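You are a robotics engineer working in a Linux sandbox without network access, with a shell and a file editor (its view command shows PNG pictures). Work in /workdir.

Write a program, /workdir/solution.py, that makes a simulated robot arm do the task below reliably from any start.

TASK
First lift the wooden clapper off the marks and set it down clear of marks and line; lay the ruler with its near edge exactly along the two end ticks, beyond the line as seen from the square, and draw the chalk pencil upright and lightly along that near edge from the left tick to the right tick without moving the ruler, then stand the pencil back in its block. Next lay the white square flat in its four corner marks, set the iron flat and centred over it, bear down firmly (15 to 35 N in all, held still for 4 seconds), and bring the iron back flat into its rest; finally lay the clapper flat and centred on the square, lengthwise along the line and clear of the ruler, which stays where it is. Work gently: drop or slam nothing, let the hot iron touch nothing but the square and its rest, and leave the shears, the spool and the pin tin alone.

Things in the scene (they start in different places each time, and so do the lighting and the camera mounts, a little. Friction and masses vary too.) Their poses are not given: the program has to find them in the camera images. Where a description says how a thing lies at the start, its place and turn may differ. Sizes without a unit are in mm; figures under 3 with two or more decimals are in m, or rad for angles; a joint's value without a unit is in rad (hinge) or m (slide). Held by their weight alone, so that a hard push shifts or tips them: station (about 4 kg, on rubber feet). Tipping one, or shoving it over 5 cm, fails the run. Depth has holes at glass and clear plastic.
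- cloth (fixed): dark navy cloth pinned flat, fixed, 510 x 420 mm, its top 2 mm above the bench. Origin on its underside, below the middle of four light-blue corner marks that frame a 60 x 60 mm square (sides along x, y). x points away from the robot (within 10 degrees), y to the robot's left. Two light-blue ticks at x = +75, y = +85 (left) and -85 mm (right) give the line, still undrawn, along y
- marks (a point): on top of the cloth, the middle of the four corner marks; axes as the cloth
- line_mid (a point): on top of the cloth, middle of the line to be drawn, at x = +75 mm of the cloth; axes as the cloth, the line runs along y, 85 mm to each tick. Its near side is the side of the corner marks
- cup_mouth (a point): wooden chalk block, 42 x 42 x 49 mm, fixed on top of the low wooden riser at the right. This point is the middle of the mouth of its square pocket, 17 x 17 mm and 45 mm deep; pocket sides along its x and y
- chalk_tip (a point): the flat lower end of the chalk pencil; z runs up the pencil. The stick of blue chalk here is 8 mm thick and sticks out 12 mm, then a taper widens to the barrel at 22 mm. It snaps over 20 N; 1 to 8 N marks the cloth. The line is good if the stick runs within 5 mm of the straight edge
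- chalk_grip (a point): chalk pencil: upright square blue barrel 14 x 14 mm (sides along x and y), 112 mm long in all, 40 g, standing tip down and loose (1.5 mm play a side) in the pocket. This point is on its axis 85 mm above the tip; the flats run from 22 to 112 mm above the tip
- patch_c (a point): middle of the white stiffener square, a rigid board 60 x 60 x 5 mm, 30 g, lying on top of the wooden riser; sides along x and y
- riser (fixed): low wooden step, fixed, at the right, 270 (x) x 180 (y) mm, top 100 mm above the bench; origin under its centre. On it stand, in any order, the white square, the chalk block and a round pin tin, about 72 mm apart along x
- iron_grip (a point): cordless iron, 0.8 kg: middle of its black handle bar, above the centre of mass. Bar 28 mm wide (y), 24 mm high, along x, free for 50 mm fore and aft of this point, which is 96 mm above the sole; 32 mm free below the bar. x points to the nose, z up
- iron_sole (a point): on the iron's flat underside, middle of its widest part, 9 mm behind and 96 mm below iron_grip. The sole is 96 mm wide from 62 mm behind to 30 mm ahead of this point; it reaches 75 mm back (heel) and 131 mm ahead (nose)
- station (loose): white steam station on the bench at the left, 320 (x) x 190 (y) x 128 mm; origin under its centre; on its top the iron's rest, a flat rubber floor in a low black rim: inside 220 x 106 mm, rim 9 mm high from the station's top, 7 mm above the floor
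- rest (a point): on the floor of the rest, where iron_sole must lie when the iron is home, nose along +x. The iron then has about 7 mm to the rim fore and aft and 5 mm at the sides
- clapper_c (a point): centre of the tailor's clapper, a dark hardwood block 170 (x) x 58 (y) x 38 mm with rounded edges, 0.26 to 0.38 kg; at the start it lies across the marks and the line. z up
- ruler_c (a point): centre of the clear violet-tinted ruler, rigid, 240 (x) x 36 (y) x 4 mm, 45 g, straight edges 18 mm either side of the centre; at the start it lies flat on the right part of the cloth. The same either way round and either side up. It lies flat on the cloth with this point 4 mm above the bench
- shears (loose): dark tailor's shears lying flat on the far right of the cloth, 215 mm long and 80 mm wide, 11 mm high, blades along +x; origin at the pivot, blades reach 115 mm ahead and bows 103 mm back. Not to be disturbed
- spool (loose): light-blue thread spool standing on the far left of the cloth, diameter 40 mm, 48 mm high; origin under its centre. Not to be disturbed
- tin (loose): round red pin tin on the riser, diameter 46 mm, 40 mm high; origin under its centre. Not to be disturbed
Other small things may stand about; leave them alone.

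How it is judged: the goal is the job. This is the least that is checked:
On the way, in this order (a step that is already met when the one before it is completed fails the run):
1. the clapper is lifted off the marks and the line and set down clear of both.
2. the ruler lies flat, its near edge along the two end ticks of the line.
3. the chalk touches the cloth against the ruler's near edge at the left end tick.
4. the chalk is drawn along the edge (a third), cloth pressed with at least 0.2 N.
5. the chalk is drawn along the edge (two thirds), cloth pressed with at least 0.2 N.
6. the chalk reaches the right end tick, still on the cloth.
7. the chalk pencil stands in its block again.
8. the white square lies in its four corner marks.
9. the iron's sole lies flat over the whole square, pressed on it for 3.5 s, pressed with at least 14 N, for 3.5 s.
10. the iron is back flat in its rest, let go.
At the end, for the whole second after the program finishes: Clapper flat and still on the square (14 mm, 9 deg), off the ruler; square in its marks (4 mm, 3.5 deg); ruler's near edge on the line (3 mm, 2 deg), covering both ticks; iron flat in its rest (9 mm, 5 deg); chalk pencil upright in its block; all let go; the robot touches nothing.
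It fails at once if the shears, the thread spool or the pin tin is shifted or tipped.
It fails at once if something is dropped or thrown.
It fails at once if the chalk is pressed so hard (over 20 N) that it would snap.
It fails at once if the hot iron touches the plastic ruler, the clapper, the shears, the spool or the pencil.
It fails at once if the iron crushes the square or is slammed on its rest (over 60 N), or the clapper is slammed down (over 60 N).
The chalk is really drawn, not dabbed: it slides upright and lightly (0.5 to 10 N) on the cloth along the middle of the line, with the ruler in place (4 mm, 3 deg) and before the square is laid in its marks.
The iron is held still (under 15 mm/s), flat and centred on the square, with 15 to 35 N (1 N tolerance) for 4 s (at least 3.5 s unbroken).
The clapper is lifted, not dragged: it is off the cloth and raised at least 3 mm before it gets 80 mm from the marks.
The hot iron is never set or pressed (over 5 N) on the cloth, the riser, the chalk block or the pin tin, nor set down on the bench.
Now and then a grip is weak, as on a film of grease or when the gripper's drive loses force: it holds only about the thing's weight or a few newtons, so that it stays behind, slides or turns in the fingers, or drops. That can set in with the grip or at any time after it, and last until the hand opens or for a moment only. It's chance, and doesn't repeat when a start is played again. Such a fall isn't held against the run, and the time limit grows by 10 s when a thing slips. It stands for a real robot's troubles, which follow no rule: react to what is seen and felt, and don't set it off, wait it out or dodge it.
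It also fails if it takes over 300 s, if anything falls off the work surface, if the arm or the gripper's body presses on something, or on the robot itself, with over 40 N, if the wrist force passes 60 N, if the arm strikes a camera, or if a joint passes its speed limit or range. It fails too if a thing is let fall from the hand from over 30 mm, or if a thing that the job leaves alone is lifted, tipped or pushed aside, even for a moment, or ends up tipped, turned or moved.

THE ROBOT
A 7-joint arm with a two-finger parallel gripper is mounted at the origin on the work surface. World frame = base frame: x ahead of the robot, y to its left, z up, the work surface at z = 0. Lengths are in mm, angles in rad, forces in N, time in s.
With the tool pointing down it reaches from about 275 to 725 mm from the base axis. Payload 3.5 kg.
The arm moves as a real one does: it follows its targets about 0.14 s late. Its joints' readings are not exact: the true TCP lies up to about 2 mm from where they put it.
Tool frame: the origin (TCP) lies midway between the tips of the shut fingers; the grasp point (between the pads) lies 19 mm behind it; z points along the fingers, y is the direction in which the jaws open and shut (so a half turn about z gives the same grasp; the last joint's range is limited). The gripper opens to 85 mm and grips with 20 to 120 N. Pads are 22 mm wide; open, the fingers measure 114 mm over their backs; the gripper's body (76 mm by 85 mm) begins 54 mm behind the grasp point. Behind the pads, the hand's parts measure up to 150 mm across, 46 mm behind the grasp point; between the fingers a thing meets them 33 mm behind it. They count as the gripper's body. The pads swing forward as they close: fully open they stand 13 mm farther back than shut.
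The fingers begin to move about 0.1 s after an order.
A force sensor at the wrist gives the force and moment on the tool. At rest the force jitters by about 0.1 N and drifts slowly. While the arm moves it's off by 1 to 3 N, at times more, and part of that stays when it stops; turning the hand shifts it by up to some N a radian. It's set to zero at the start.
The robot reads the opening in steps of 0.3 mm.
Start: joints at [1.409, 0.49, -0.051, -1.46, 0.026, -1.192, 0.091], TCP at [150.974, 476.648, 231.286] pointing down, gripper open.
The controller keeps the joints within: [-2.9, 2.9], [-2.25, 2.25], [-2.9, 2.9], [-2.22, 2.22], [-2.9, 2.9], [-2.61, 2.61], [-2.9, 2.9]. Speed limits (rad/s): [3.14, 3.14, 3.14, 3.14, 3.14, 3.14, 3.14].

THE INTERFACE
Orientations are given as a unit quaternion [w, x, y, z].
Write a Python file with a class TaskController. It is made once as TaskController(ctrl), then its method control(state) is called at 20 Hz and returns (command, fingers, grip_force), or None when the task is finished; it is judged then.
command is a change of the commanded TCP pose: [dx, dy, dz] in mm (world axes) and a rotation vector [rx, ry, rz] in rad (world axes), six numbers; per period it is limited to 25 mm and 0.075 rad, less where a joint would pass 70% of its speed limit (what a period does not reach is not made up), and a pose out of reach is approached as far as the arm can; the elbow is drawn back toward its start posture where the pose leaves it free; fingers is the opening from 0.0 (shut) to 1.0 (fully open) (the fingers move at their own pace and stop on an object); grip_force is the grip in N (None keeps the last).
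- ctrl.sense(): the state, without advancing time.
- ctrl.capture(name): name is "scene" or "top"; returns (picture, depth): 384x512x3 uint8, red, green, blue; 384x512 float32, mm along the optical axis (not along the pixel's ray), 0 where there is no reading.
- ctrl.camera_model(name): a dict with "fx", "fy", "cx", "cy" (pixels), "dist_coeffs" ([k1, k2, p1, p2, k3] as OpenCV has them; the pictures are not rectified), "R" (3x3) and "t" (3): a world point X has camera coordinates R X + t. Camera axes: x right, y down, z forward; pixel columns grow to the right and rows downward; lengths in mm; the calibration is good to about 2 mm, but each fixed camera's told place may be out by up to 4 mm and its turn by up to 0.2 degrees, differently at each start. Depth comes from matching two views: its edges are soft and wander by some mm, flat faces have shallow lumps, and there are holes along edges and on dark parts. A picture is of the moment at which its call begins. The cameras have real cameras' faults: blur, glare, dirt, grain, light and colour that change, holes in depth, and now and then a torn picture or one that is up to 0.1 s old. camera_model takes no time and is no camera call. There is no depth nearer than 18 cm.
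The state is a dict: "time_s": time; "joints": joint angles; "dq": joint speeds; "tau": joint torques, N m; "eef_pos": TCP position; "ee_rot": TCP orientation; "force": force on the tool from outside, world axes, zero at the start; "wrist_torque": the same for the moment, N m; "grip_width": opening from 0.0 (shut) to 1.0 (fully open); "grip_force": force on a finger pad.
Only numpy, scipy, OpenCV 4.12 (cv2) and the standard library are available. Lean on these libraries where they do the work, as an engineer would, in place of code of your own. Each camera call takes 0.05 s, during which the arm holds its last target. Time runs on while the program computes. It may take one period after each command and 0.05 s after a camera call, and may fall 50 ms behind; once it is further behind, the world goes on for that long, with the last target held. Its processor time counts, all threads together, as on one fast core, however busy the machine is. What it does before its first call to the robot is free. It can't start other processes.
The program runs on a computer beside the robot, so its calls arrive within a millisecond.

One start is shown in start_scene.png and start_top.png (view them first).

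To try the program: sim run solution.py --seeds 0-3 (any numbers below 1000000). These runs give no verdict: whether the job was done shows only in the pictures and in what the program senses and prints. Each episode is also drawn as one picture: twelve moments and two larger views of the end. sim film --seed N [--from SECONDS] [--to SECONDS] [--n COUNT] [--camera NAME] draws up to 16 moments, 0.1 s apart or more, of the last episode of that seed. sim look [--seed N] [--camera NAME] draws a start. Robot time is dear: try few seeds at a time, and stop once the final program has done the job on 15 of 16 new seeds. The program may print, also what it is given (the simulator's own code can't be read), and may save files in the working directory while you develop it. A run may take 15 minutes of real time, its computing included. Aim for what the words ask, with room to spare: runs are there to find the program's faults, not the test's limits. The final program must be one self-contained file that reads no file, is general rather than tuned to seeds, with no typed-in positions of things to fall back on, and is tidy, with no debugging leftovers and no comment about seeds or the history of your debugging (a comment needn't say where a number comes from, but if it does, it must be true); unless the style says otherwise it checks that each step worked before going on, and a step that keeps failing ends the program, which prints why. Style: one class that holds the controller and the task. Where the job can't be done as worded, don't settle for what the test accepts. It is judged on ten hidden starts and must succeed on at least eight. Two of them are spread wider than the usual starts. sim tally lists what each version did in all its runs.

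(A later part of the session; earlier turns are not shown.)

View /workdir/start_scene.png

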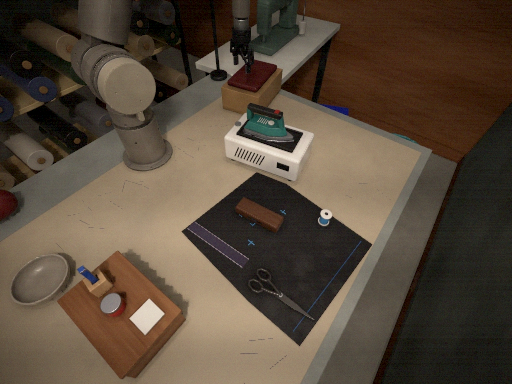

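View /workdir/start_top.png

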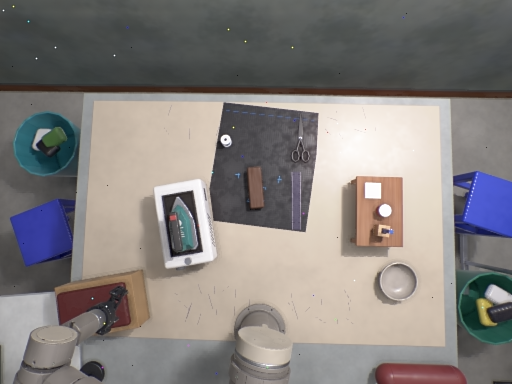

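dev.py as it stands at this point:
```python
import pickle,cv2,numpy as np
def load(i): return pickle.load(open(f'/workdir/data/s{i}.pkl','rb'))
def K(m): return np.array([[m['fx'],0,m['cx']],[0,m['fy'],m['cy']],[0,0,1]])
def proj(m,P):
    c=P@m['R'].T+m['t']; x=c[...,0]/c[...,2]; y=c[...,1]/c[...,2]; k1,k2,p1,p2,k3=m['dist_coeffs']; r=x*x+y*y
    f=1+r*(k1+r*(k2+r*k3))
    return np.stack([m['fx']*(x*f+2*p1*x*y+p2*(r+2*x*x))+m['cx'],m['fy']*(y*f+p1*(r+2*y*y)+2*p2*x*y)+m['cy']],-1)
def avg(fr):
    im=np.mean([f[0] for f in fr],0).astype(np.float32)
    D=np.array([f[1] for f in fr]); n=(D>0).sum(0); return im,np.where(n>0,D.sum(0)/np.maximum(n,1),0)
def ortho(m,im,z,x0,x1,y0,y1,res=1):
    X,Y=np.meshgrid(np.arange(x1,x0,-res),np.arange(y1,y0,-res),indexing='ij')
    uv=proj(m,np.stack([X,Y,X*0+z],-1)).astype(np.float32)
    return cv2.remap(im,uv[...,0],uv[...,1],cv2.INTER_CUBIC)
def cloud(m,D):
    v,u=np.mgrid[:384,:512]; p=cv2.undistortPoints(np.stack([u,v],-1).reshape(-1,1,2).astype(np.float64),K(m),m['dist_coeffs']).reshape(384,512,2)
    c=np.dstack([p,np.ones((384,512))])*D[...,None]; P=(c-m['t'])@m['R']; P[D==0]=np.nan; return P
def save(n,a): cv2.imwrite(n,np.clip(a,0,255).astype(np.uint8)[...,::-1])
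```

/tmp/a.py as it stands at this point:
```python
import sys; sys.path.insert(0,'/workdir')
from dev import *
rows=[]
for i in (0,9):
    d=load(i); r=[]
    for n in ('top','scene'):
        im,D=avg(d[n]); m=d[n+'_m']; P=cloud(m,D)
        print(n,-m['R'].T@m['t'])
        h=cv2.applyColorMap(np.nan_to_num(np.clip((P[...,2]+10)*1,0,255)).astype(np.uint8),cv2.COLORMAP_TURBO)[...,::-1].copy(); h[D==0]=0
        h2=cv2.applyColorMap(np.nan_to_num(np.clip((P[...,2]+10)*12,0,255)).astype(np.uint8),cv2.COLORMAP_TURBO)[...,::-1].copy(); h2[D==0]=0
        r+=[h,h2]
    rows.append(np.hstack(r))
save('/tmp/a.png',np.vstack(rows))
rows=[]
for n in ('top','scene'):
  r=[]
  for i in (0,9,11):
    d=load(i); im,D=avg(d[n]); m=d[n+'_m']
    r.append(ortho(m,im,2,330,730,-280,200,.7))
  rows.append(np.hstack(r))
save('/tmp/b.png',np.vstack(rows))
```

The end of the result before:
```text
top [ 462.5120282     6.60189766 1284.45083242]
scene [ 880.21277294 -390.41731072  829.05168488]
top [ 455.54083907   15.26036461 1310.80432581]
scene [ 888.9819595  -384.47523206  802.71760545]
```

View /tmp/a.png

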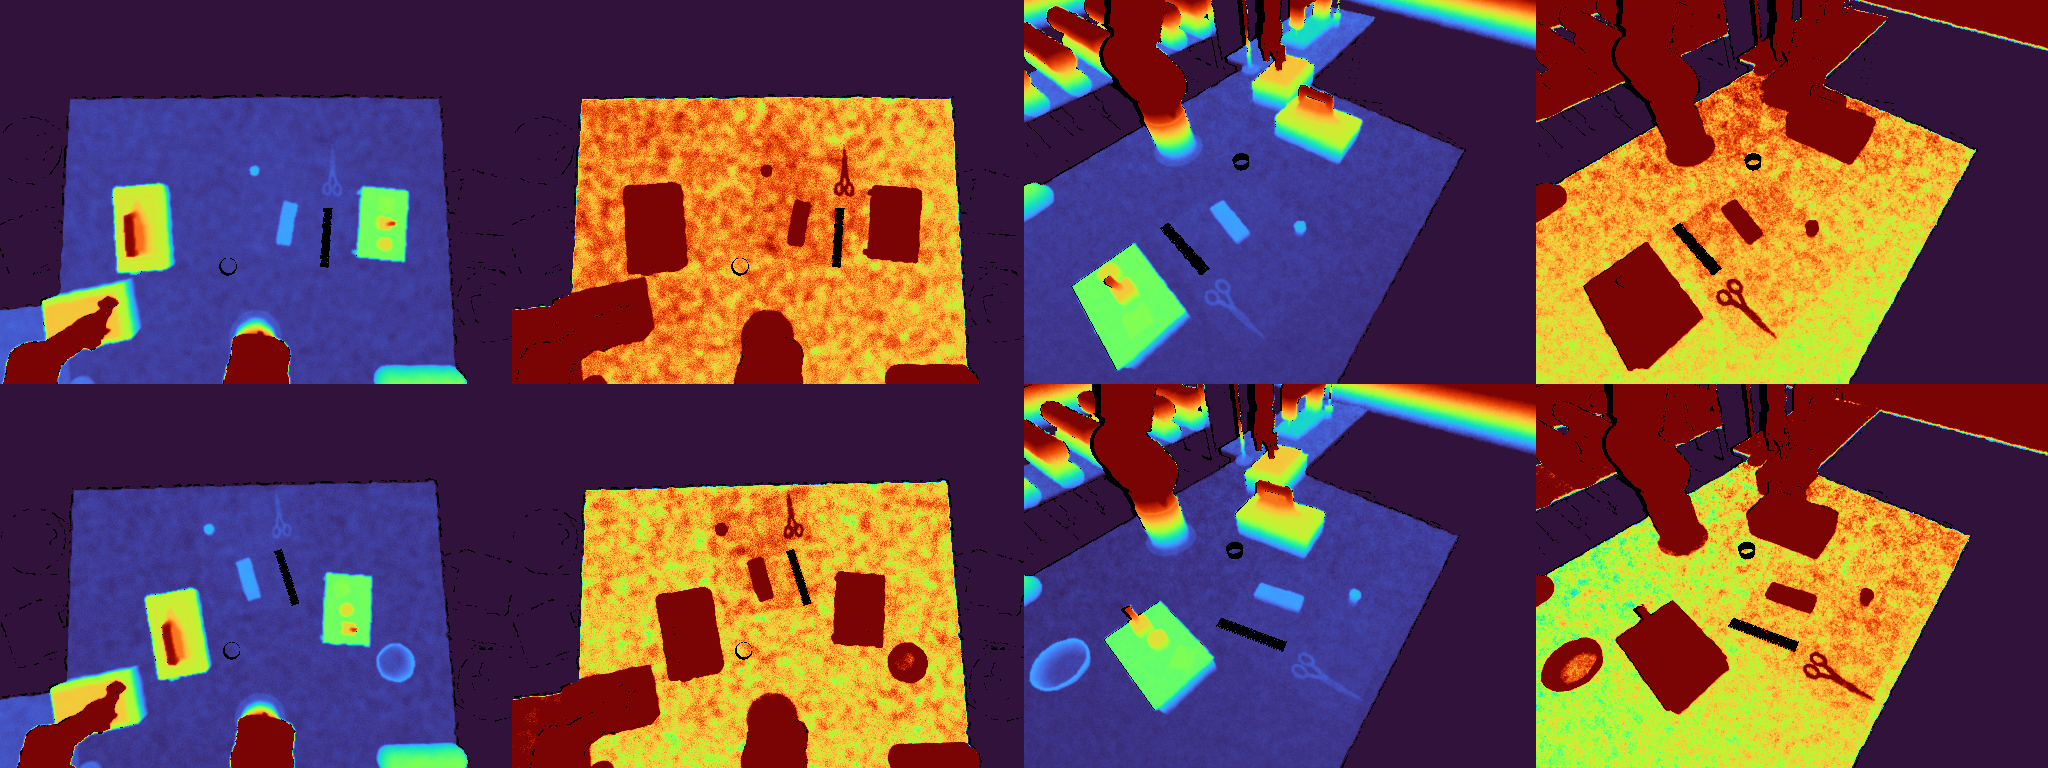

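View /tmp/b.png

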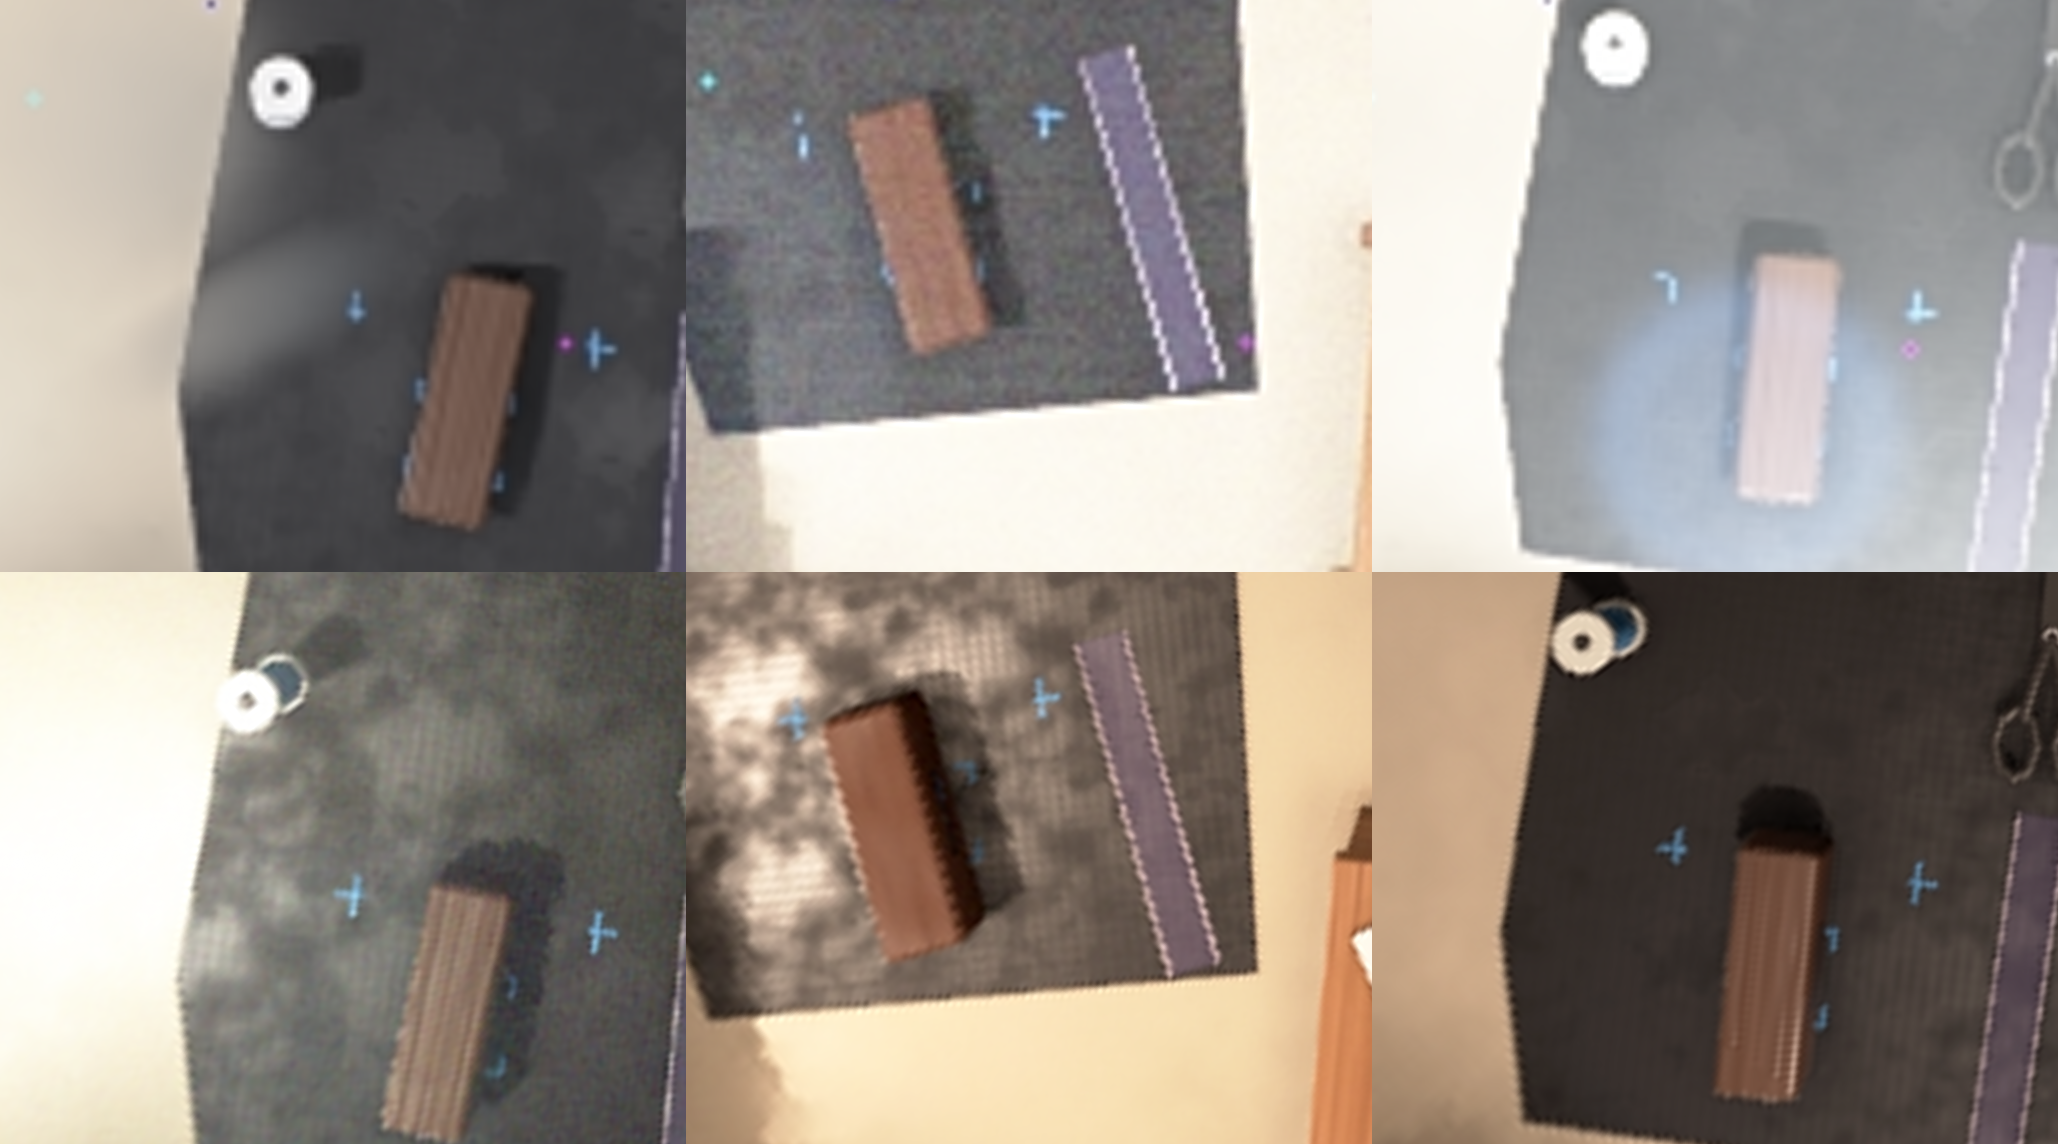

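```bash
cd /workdir; cat >> dev.py <<'E'
from scipy.spatial.transform import Rotation as Ro
from scipy.optimize import least_squares
def level(m,D,verbose=False):
    P=cloud(m,D); ok=(np.abs(P[...,2])<12)&(P[...,0]>50)&(P[...,0]<950)&(np.abs(P[...,1])<750)
    Q=P[ok]; C=-m['R'].T@m['t']
    A=np.c_[Q[:,0]-C[0],Q[:,1]-C[1],np.ones(len(Q))]; w=np.ones(len(Q),bool)
    for k in range(4):
        s=np.linalg.lstsq(A[w],Q[w,2],rcond=None)[0]; r=Q[:,2]-A@s; w=np.abs(r)<2.5*r[w].std()
    if verbose: print('tilt deg',np.degrees(s[:2]).round(3),'z',s[2].round(2),'sd',r[w].std().round(2),end=' | ')
    Rr=Ro.from_rotvec([-s[1],s[0],0]).as_matrix()
    m=dict(m); m['R']=m['R']@Rr.T; C2=C-[0,0,s[2]]; m['t']=-m['R']@C2
    return m
E
cat > /tmp/a.py <<'E'
import sys; sys.path.insert(0,'/workdir')
from dev import *
for i in range(20):
    d=load(i)
    for n in ('top','scene'):
        im,D=avg(d[n]); m=level(d[n+'_m'],D,True)
        print([round(float(np.abs(f[0]-im).mean()),1) for f in d[n]][:4],end=' ')
    print()
rows=[]
for n in ('top','scene'):
  for s in ((0,1,2,3,4,5),(6,9,11,16,18,14)):
    r=[]
    for i in s:
      d=load(i); im,D=avg(d[n]); m=level(d[n+'_m'],D); P=cloud(d['top_m'],avg(d['top'])[1])
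      k=(np.abs(P[...,2]-100)<6)&(P[...,1]<-200)&(P[...,0]>250)&(P[...,0]<680); c=np.median(P[k],0)
      r.append(ortho(m,im,149,c[0]-150,c[0]+150,c[1]-100,c[1]+100,.6)[:500,:333])
    rows.append(np.hstack(r))
save('/tmp/a.png',np.vstack(rows))
E
python3 /tmp/a.py
```

View /tmp/a.png

```text
tilt deg [0.006 0.064] z 5.77 sd 1.36 | [0.4, 1.6, 0.9, 3.2] tilt deg [-0.196  0.135] z 2.29 sd 1.2 | [8.7, 8.1, 9.1, 10.2] 
tilt deg [-0.045  0.206] z 1.59 sd 1.39 | [0.8, 0.4, 0.4, 0.4] tilt deg [0.094 0.131] z -0.81 sd 1.15 | [1.8, 1.5, 1.9, 2.3] 
tilt deg [ 0.189 -0.012] z 4.79 sd 1.56 | [3.6, 3.7, 3.8, 5.9] tilt deg [0.067 0.23 ] z -0.15 sd 1.28 | [1.3, 1.5, 1.6, 1.6] 
tilt deg [ 0.032 -0.127] z 2.74 sd 1.51 | [2.7, 2.1, 6.6, 2.0] tilt deg [ 0.082 -0.054] z 0.94 sd 1.28 | [1.6, 1.8, 2.0, 2.0] 
tilt deg [-0.061 -0.029] z -2.02 sd 1.54 | [3.2, 3.4, 3.8, 4.4] tilt deg [-0.101  0.083] z 2.45 sd 1.24 | [3.3, 3.6, 4.1, 4.0] 
tilt deg [0.025 0.024] z -5.1 sd 1.55 | [0.2, 0.2, 0.2, 0.2] tilt deg [-0.076 -0.046] z 1.91 sd 1.25 | [6.5, 6.7, 6.6, 6.6] 
tilt deg [ 0.055 -0.187] z -0.72 sd 1.53 | [5.4, 5.1, 5.2, 9.5] tilt deg [0.105 0.013] z 2.46 sd 1.24 | [3.3, 3.3, 3.3, 3.2] 
tilt deg [ 0.155 -0.04 ] z -4.17 sd 1.53 | [0.8, 3.4, 0.7, 0.9] tilt deg [-0.105  0.047] z 1.81 sd 1.19 | [0.5, 0.5, 0.6, 0.6] 
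tilt deg [0.007 0.029] z 2.41 sd 1.54 | [4.4, 4.5, 5.0, 5.1] tilt deg [ 0.097 -0.129] z -2.07 sd 1.21 | [0.2, 0.4, 0.2, 0.2] 
tilt deg [ 0.069 -0.009] z 4.25 sd 1.54 | [5.1, 5.1, 6.8, 7.2] tilt deg [0.118 0.182] z 2.85 sd 1.24 | [1.4, 1.7, 1.4, 1.4] 
tilt deg [-0.001  0.13 ] z -2.04 sd 1.58 | [1.5, 4.0, 2.0, 1.5] tilt deg [0.211 0.039] z 0.77 sd 1.26 | [1.2, 1.0, 1.0, 1.1] 
tilt deg [-0.116 -0.045] z -0.85 sd 1.53 | [11.7, 12.6, 13.6, 14.1] tilt deg [-0.081 -0.022] z -0.25 sd 1.33 | [0.2, 0.1, 0.1, 0.1] 
tilt deg [0.117 0.133] z 3.36 sd 1.53 | [1.0, 2.6, 1.0, 3.8] tilt deg [ 0.205 -0.095] z -1.23 sd 1.26 | [0.8, 0.8, 0.9, 1.0] 
tilt deg [ 0.121 -0.024] z 3.09 sd 1.55 | [3.2, 3.2, 3.2, 3.2] tilt deg [ 0.152 -0.027] z 0.94 sd 1.28 | [1.4, 1.4, 1.5, 1.4] 
tilt deg [-0.017 -0.06 ] z 2.42 sd 1.51 | [9.1, 10.5, 11.4, 11.1] tilt deg [0.056 0.18 ] z 1.95 sd 1.27 | [12.0, 12.8, 14.0, 14.2] 
tilt deg [-0.087  0.104] z 3.12 sd 1.56 | [0.8, 1.0, 0.8, 0.8] tilt deg [0.075 0.178] z -2.01 sd 1.25 | [1.1, 1.2, 1.4, 1.4] 
tilt deg [ 0.048 -0.113] z -0.15 sd 1.53 | [3.1, 3.1, 3.1, 3.1] tilt deg [0.002 0.132] z -0.65 sd 1.23 | [1.1, 1.1, 1.2, 1.2] 
tilt deg [-0.084  0.1  ] z 4.44 sd 1.53 | [3.6, 3.0, 3.3, 4.6] tilt deg [ 0.161 -0.021] z 1.4 sd 1.28 | [1.4, 1.5, 1.6, 1.6] 
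tilt deg [0.016 0.121] z -1.44 sd 1.58 | [0.9, 5.1, 0.8, 0.9] tilt deg [0.104 0.073] z -1.5 sd 1.23 | [4.2, 4.6, 5.3, 5.2] 
tilt deg [0.031 0.073] z -6.05 sd 1.58 | [0.3, 1.0, 4.1, 1.0] tilt deg [-0.094  0.018] z 1.77 sd 1.24 | [1.7, 1.7, 1.8, 1.7]
```

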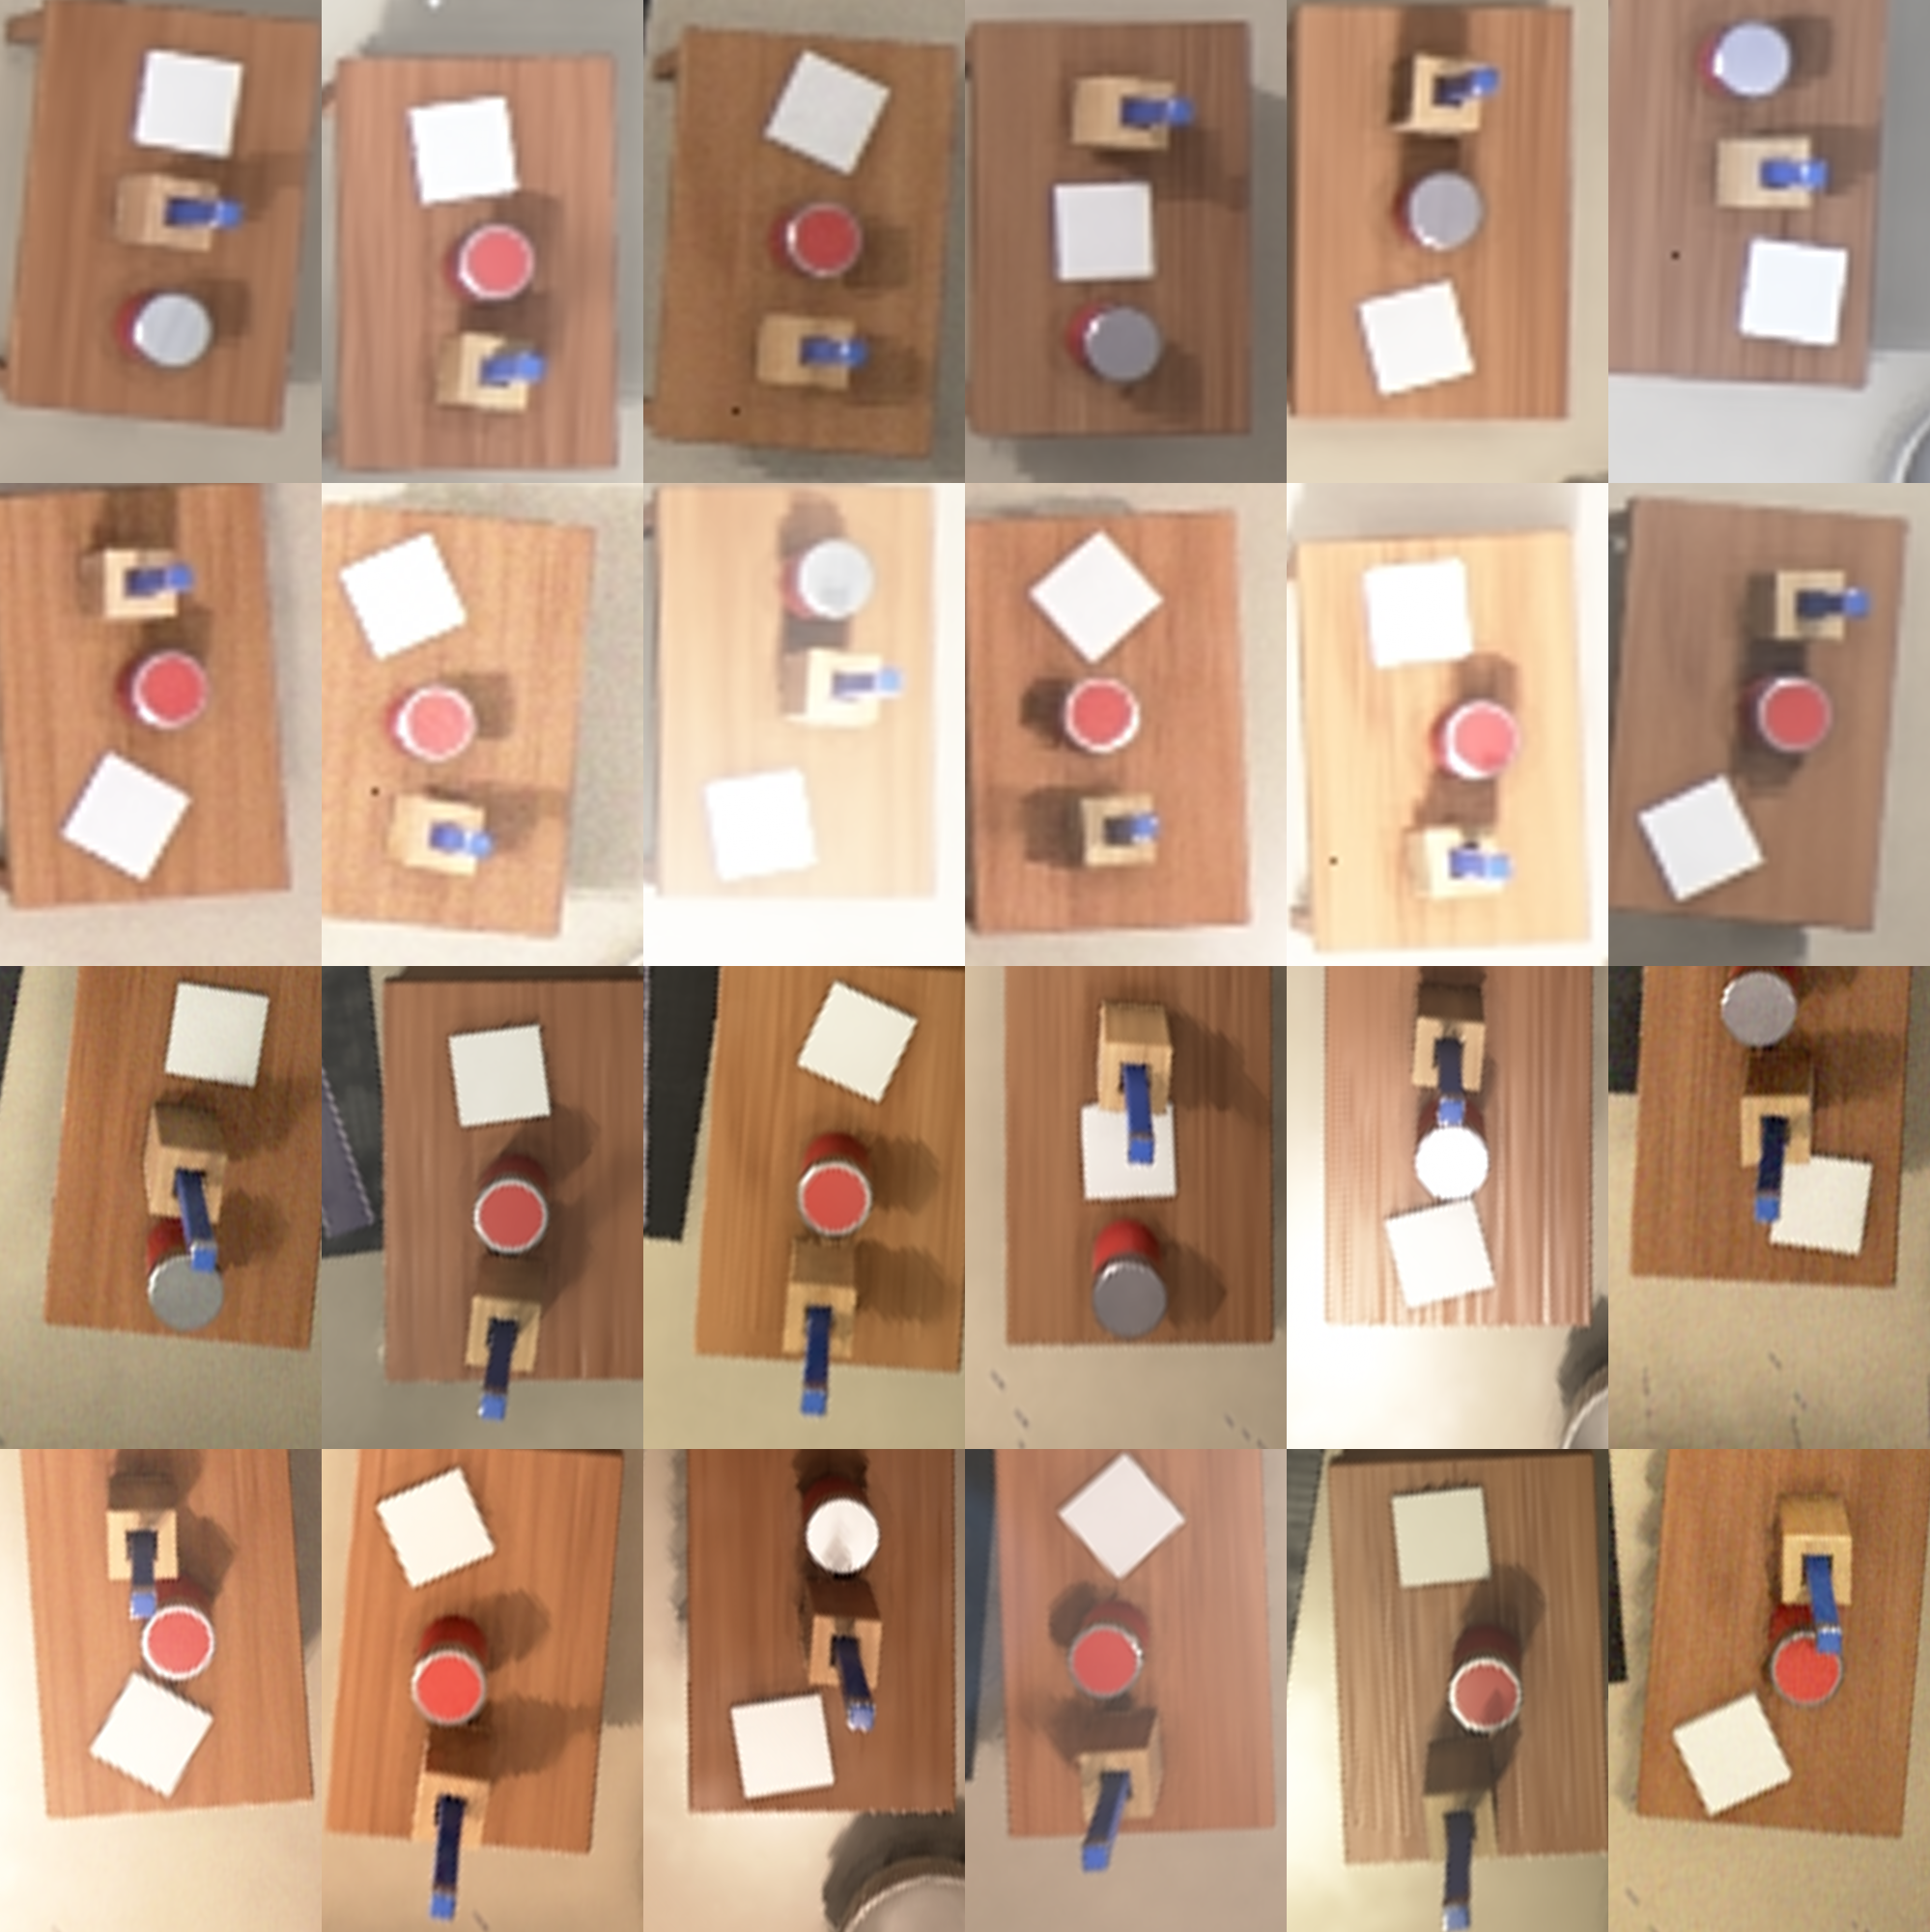

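```bash
cd /workdir; cat > /tmp/a.py <<'E'
import sys; sys.path.insert(0,'/workdir')
from dev import *
d=load(19); im,D=avg(d['scene']); m=level(d['scene_m'],D)
o=ortho(m,im,2,300,950,-330,300,.5)
save('/tmp/a.png',o)
g=cv2.GaussianBlur(o[...,0],(0,0),3)<110
c=max(cv2.findContours(g.astype(np.uint8),0,1)[0],key=cv2.contourArea)
p=cv2.approxPolyDP(c,4,True)[:,0]; print(np.c_[950-p[:,1]*.5,300-p[:,0]*.5])
E
python3 /tmp/a.py
```

View /tmp/a.png

```text
[[ 859.   180.5]
 [ 689.   208.5]
 [ 679.5  189.5]
 [ 662.5  181. ]
 [ 669.5  166. ]
 [ 682.   165. ]
 [ 689.   170. ]
 [ 691.5  178. ]
 [ 687.5  189.5]
 [ 691.   191. ]
 [ 698.5  179. ]
 [ 697.5  168. ]
 [ 690.5  158. ]
 [ 678.5  153.5]
 [ 671.   154.5]
 [ 659.   163. ]
 [ 654.5  178. ]
 [ 656.   184.5]
 [ 641.5  201. ]
 [ 638.   215.5]
 [ 488.   239. ]
 [ 357.5  222. ]
 [ 321.5  -38. ]
 [ 318.   -82.5]
 [ 400.   -96.5]
 [ 543.5 -115. ]
 [ 550.5 -121.5]
 [ 545.5 -124. ]
 [ 533.5 -123. ]
 [ 522.  -118.5]
 [ 480.  -115. ]
 [ 470.  -110.5]
 [ 425.  -107. ]
 [ 406.5 -101. ]
 [ 361.   -97.5]
 [ 355.   -93.5]
 [ 324.   -90. ]
 [ 315.5  -91. ]
 [ 313.  -115. ]
 [ 533.  -147. ]
 [ 544.5 -150.5]
 [ 546.5 -154. ]
 [ 518.  -154. ]
 [ 472.5 -145. ]
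 [ 442.  -142.5]
 [ 434.5 -139. ]
 [ 402.5 -137. ]
 [ 395.5 -133. ]
 [ 312.  -123. ]
 [ 307.5 -154.5]
 [ 631.  -207.5]
 [ 806.  -220. ]]
```

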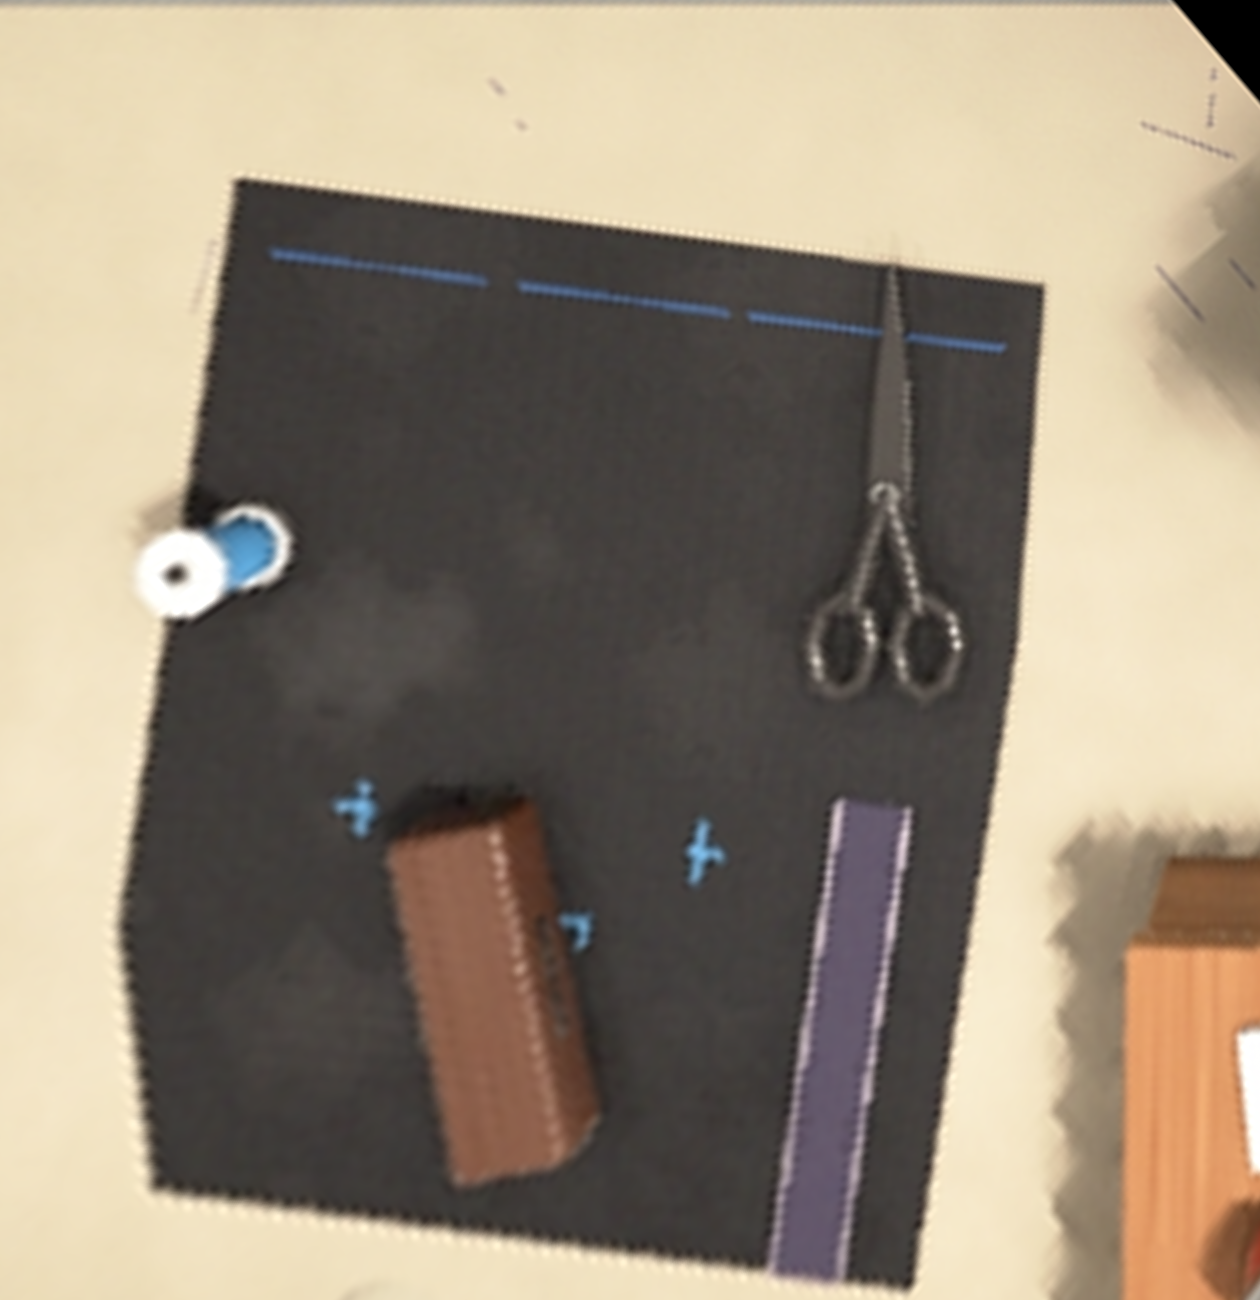

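```bash
cd /workdir; cat > /tmp/a.py <<'E'
import sys; sys.path.insert(0,'/workdir')
from dev import *
from scipy.ndimage import map_coordinates, gaussian_filter1d
def R2(a): return np.array([[np.cos(a),-np.sin(a)],[np.sin(a),np.cos(a)]])
W=np.array([(860,181),(488,239),(356,223),(306,-155),(631,-208),(807,-222)],float)
poly=(W-[460.6,44.2])@R2(np.radians(-7.4)); print(poly.round(1))
def samp(poly):
    P=[];N=[];E=[]
    for k,(a,b) in enumerate(zip(poly,np.roll(poly,-1,0))):
        L=np.linalg.norm(b-a); t=(b-a)/L; s=np.arange(10,L-10,3.)
        P.append(a+s[:,None]*t); N.append(np.tile([t[1],-t[0]],(len(s),1))); E.append(np.full(len(s),k))
    return np.vstack(P),np.vstack(N),np.hstack(E)
def edges(m,g,P,N,span):
    s=np.arange(-span,span+.1,.5); Q=P[:,None]+s[None,:,None]*N[:,None]
    uv=proj(m,np.dstack([Q,np.full(Q.shape[:2],2.)])); v=map_coordinates(g,[uv[...,1],uv[...,0]],order=1)
    dv=gaussian_filter1d(v,4,axis=1,order=1); k=dv.argmax(1); return s[k],dv.max(1)
out={}
for i in range(20):
  d=load(i)
  for n in ('top','scene'):
    im,D=avg(d[n]); g=im.mean(2); 
    for lv in (0,1):
      m=level(d[n+'_m'],D) if lv else d[n+'_m']
      if n=='top' and lv==0:
        o=cv2.GaussianBlur(ortho(m,g,2,200,1000,-400,400,4),(0,0),1); best=(-1e9,)
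        o=-o
        for a in np.radians(np.arange(-12,13,2)):
            T=np.zeros((150,150),np.float32); q=poly@R2(a).T
            cv2.fillPoly(T,[np.c_[75-q[:,1]/4,105-q[:,0]/4].round().astype(np.int32)],1)
            r=cv2.matchTemplate(o,T,cv2.TM_CCOEFF_NORMED); y,x=np.unravel_index(r.argmax(),r.shape)
            best=max(best,(r.max(),1000-(y+105)*4,400-(x+75)*4,a))
        p0=np.array(best[1:])
      p=np.r_[p0,0,0]
      P,N,E=samp(poly)
      for span in (20,10,7):
        Pw=P*(1+p[3])@R2(p[2]).T+p[:2]; Nw=N@R2(p[2]).T; o,w=edges(m,g,Pw,Nw,span); Q=Pw+o[:,None]*Nw
        f=lambda p:(((Q-p[:2])@R2(p[2])-P*(1+p[3]))*N).sum(1)
        p=np.r_[least_squares(lambda x:f(np.r_[x,0]),p[:4],loss='cauchy',f_scale=1.5,x_scale=[1,1,.003,.003]).x,0]
      out[i,n,lv]=(p,m,im,f(p),E,P)
  print(i,*[f'lv{lv} d',] if 0 else '',*[f"| d={(out[i,'top',lv][0]-out[i,'scene',lv][0])[:2].round(1)} {np.degrees(out[i,'top',lv][0][2]-out[i,'scene',lv][0][2]):.2f} sc {out[i,'top',lv][0][3]*1e3:.1f} {out[i,'scene',lv][0][3]*1e3:.1f}" for lv in (0,1)],out[i,'top',1][0][:2].round(),np.degrees(out[i,'top',1][0][2]).round(1))
pickle.dump(out,open('/tmp/out.pkl','wb'))
r=[]
for n in ('top','scene'):
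  print(n,[np.mean([np.median(out[i,n,1][3][E==k]) for i in range(20)]).round(2) for k in range(6)],[np.std([np.median(out[i,n,1][3][E==k]) for i in range(20)]).round(2) for k in range(6)])
  A=[]
  for i in range(20):
    p,m,im=out[i,n,1][:3]; X,Y=np.meshgrid(np.arange(110,-50,-.2),np.arange(110,-110,-.2),indexing='ij')
    Q=np.dstack([X,Y])*(1+p[3])@R2(p[2]).T+p[:2]; uv=proj(m,np.dstack([Q,X*0+2])).astype(np.float32)
    o=cv2.remap(im,uv[...,0],uv[...,1],cv2.INTER_NEAREST); A.append(o)
  a=np.mean(A,0)*1.3
  for y in (85,-85): cv2.circle(a,(int((110-y)*5),175),2,(255,0,0),-1)
  r.append(a)
save('/tmp/a.png',np.vstack(r))
E
python3 /tmp/a.py
```

View /tmp/a.png

```text
[[ 378.5  187.1]
 [   2.1  196.7]
 [-126.8  163.8]
 [-127.7 -217.5]
 [ 201.5 -228.2]
 [ 377.8 -219.4]]
0 | d=[8.9 0.9] 0.03 sc 8.4 15.1 | d=[3.5 3.5] 0.01 sc 4.1 9.2 [ 424. -122.] -8.3
1 | d=[-4.1  7.6] 0.06 sc 6.1 6.6 | d=[-1.6  4.6] 0.11 sc 5.2 6.7 [550. -26.] 7.9
2 | d=[ 5.8 -1.9] 0.03 sc 9.8 7.7 | d=[1.6 2.4] 0.09 sc 5.2 6.3 [548. -39.] -6.9
3 | d=[ 0.8 -1.8] -0.10 sc 9.5 6.5 | d=[1.3 0.5] -0.08 sc 7.1 6.8 [473. -42.] 1.5
4 | d=[ 1.3 -1.7] -0.28 sc 6.0 12.4 | d=[-0.9  1.8] -0.30 sc 7.7 7.3 [446. -23.] -7.3
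5 | d=[-0.5  1.9] -0.16 sc 6.8 8.0 | d=[-3.   1.4] -0.18 sc 10.7 5.4 [506. -29.] -3.7
6 | d=[-2.1 -2.9] -0.01 sc 8.0 9.8 | d=[-2.6  3. ] 0.03 sc 8.7 7.3 [550. 107.] -1.9
7 | d=[ 0.3 -2.3] 0.28 sc 8.3 9.6 | d=[-6.   1.2] 0.24 sc 10.9 5.7 [513.  83.] -4.4
8 | d=[-5.9  2.3] -0.02 sc 9.0 2.1 | d=[-2.5 -2.7] -0.00 sc 7.0 7.6 [486.  96.] 5.0
9 | d=[ 8.2 -1.4] -0.18 sc 6.4 11.7 | d=[6.4 3.3] -0.12 sc 2.8 6.6 [565.  29.] 4.8
10 | d=[-2.1 -3. ] -0.17 sc 6.7 10.3 | d=[ 1.2 -5.6] -0.10 sc 8.5 10.2 [573. -35.] -6.1
11 | d=[-1.2  1.4] 0.04 sc 5.1 7.8 | d=[0.2 2.2] 0.01 sc 5.9 7.5 [451. -84.] -7.8
12 | d=[-2.7  5. ] -0.14 sc 6.9 3.4 | d=[-1.4 -1.5] -0.06 sc 3.7 7.5 [557.  80.] -5.5
13 | d=[3.6 1.5] 0.01 sc 10.3 7.5 | d=[3.2 1.6] 0.05 sc 7.6 8.3 [466. -17.] -4.0
14 | d=[-1.   0.1] -0.03 sc 9.4 9.0 | d=[-1.1  5.2] 0.02 sc 7.5 5.6 [ 428. -105.] 6.4
15 | d=[-1.6  2.7] 0.14 sc 8.9 8.4 | d=[1.9 2.3] 0.20 sc 6.9 9.5 [505.  -5.] -7.6
16 | d=[-4.5 -4.8] -0.03 sc 8.4 5.7 | d=[-5.8  0. ] -0.02 sc 8.4 4.8 [543.  71.] -2.6
17 | d=[-7.   5.7] -0.11 sc 6.9 8.1 | d=[-3.1  3.6] -0.06 sc 4.1 7.5 [575. -59.] -2.1
18 | d=[-3.6  1.6] 0.11 sc 4.0 6.1 | d=[-1.4 -1.1] 0.15 sc 5.2 8.5 [436. -12.] -7.1
19 | d=[5.5 1.6] 0.18 sc 5.9 8.9 | d=[1.8 1.8] 0.15 sc 10.5 5.4 [462.  46.] -7.2
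top [np.float64(0.29), np.float64(0.02), np.float64(-0.05), np.float64(0.43), np.float64(-0.1), np.float64(-0.06)] [np.float64(0.24), np.float64(0.1), np.float64(0.14), np.float64(0.17), np.float64(0.2), np.float64(0.15)]
scene [np.float64(0.23), np.float64(0.05), np.float64(-0.03), np.float64(0.33), np.float64(-0.0), np.float64(-0.0)] [np.float64(0.24), np.float64(0.18), np.float64(0.11), np.float64(0.24), np.float64(0.01), np.float64(0.01)]
```

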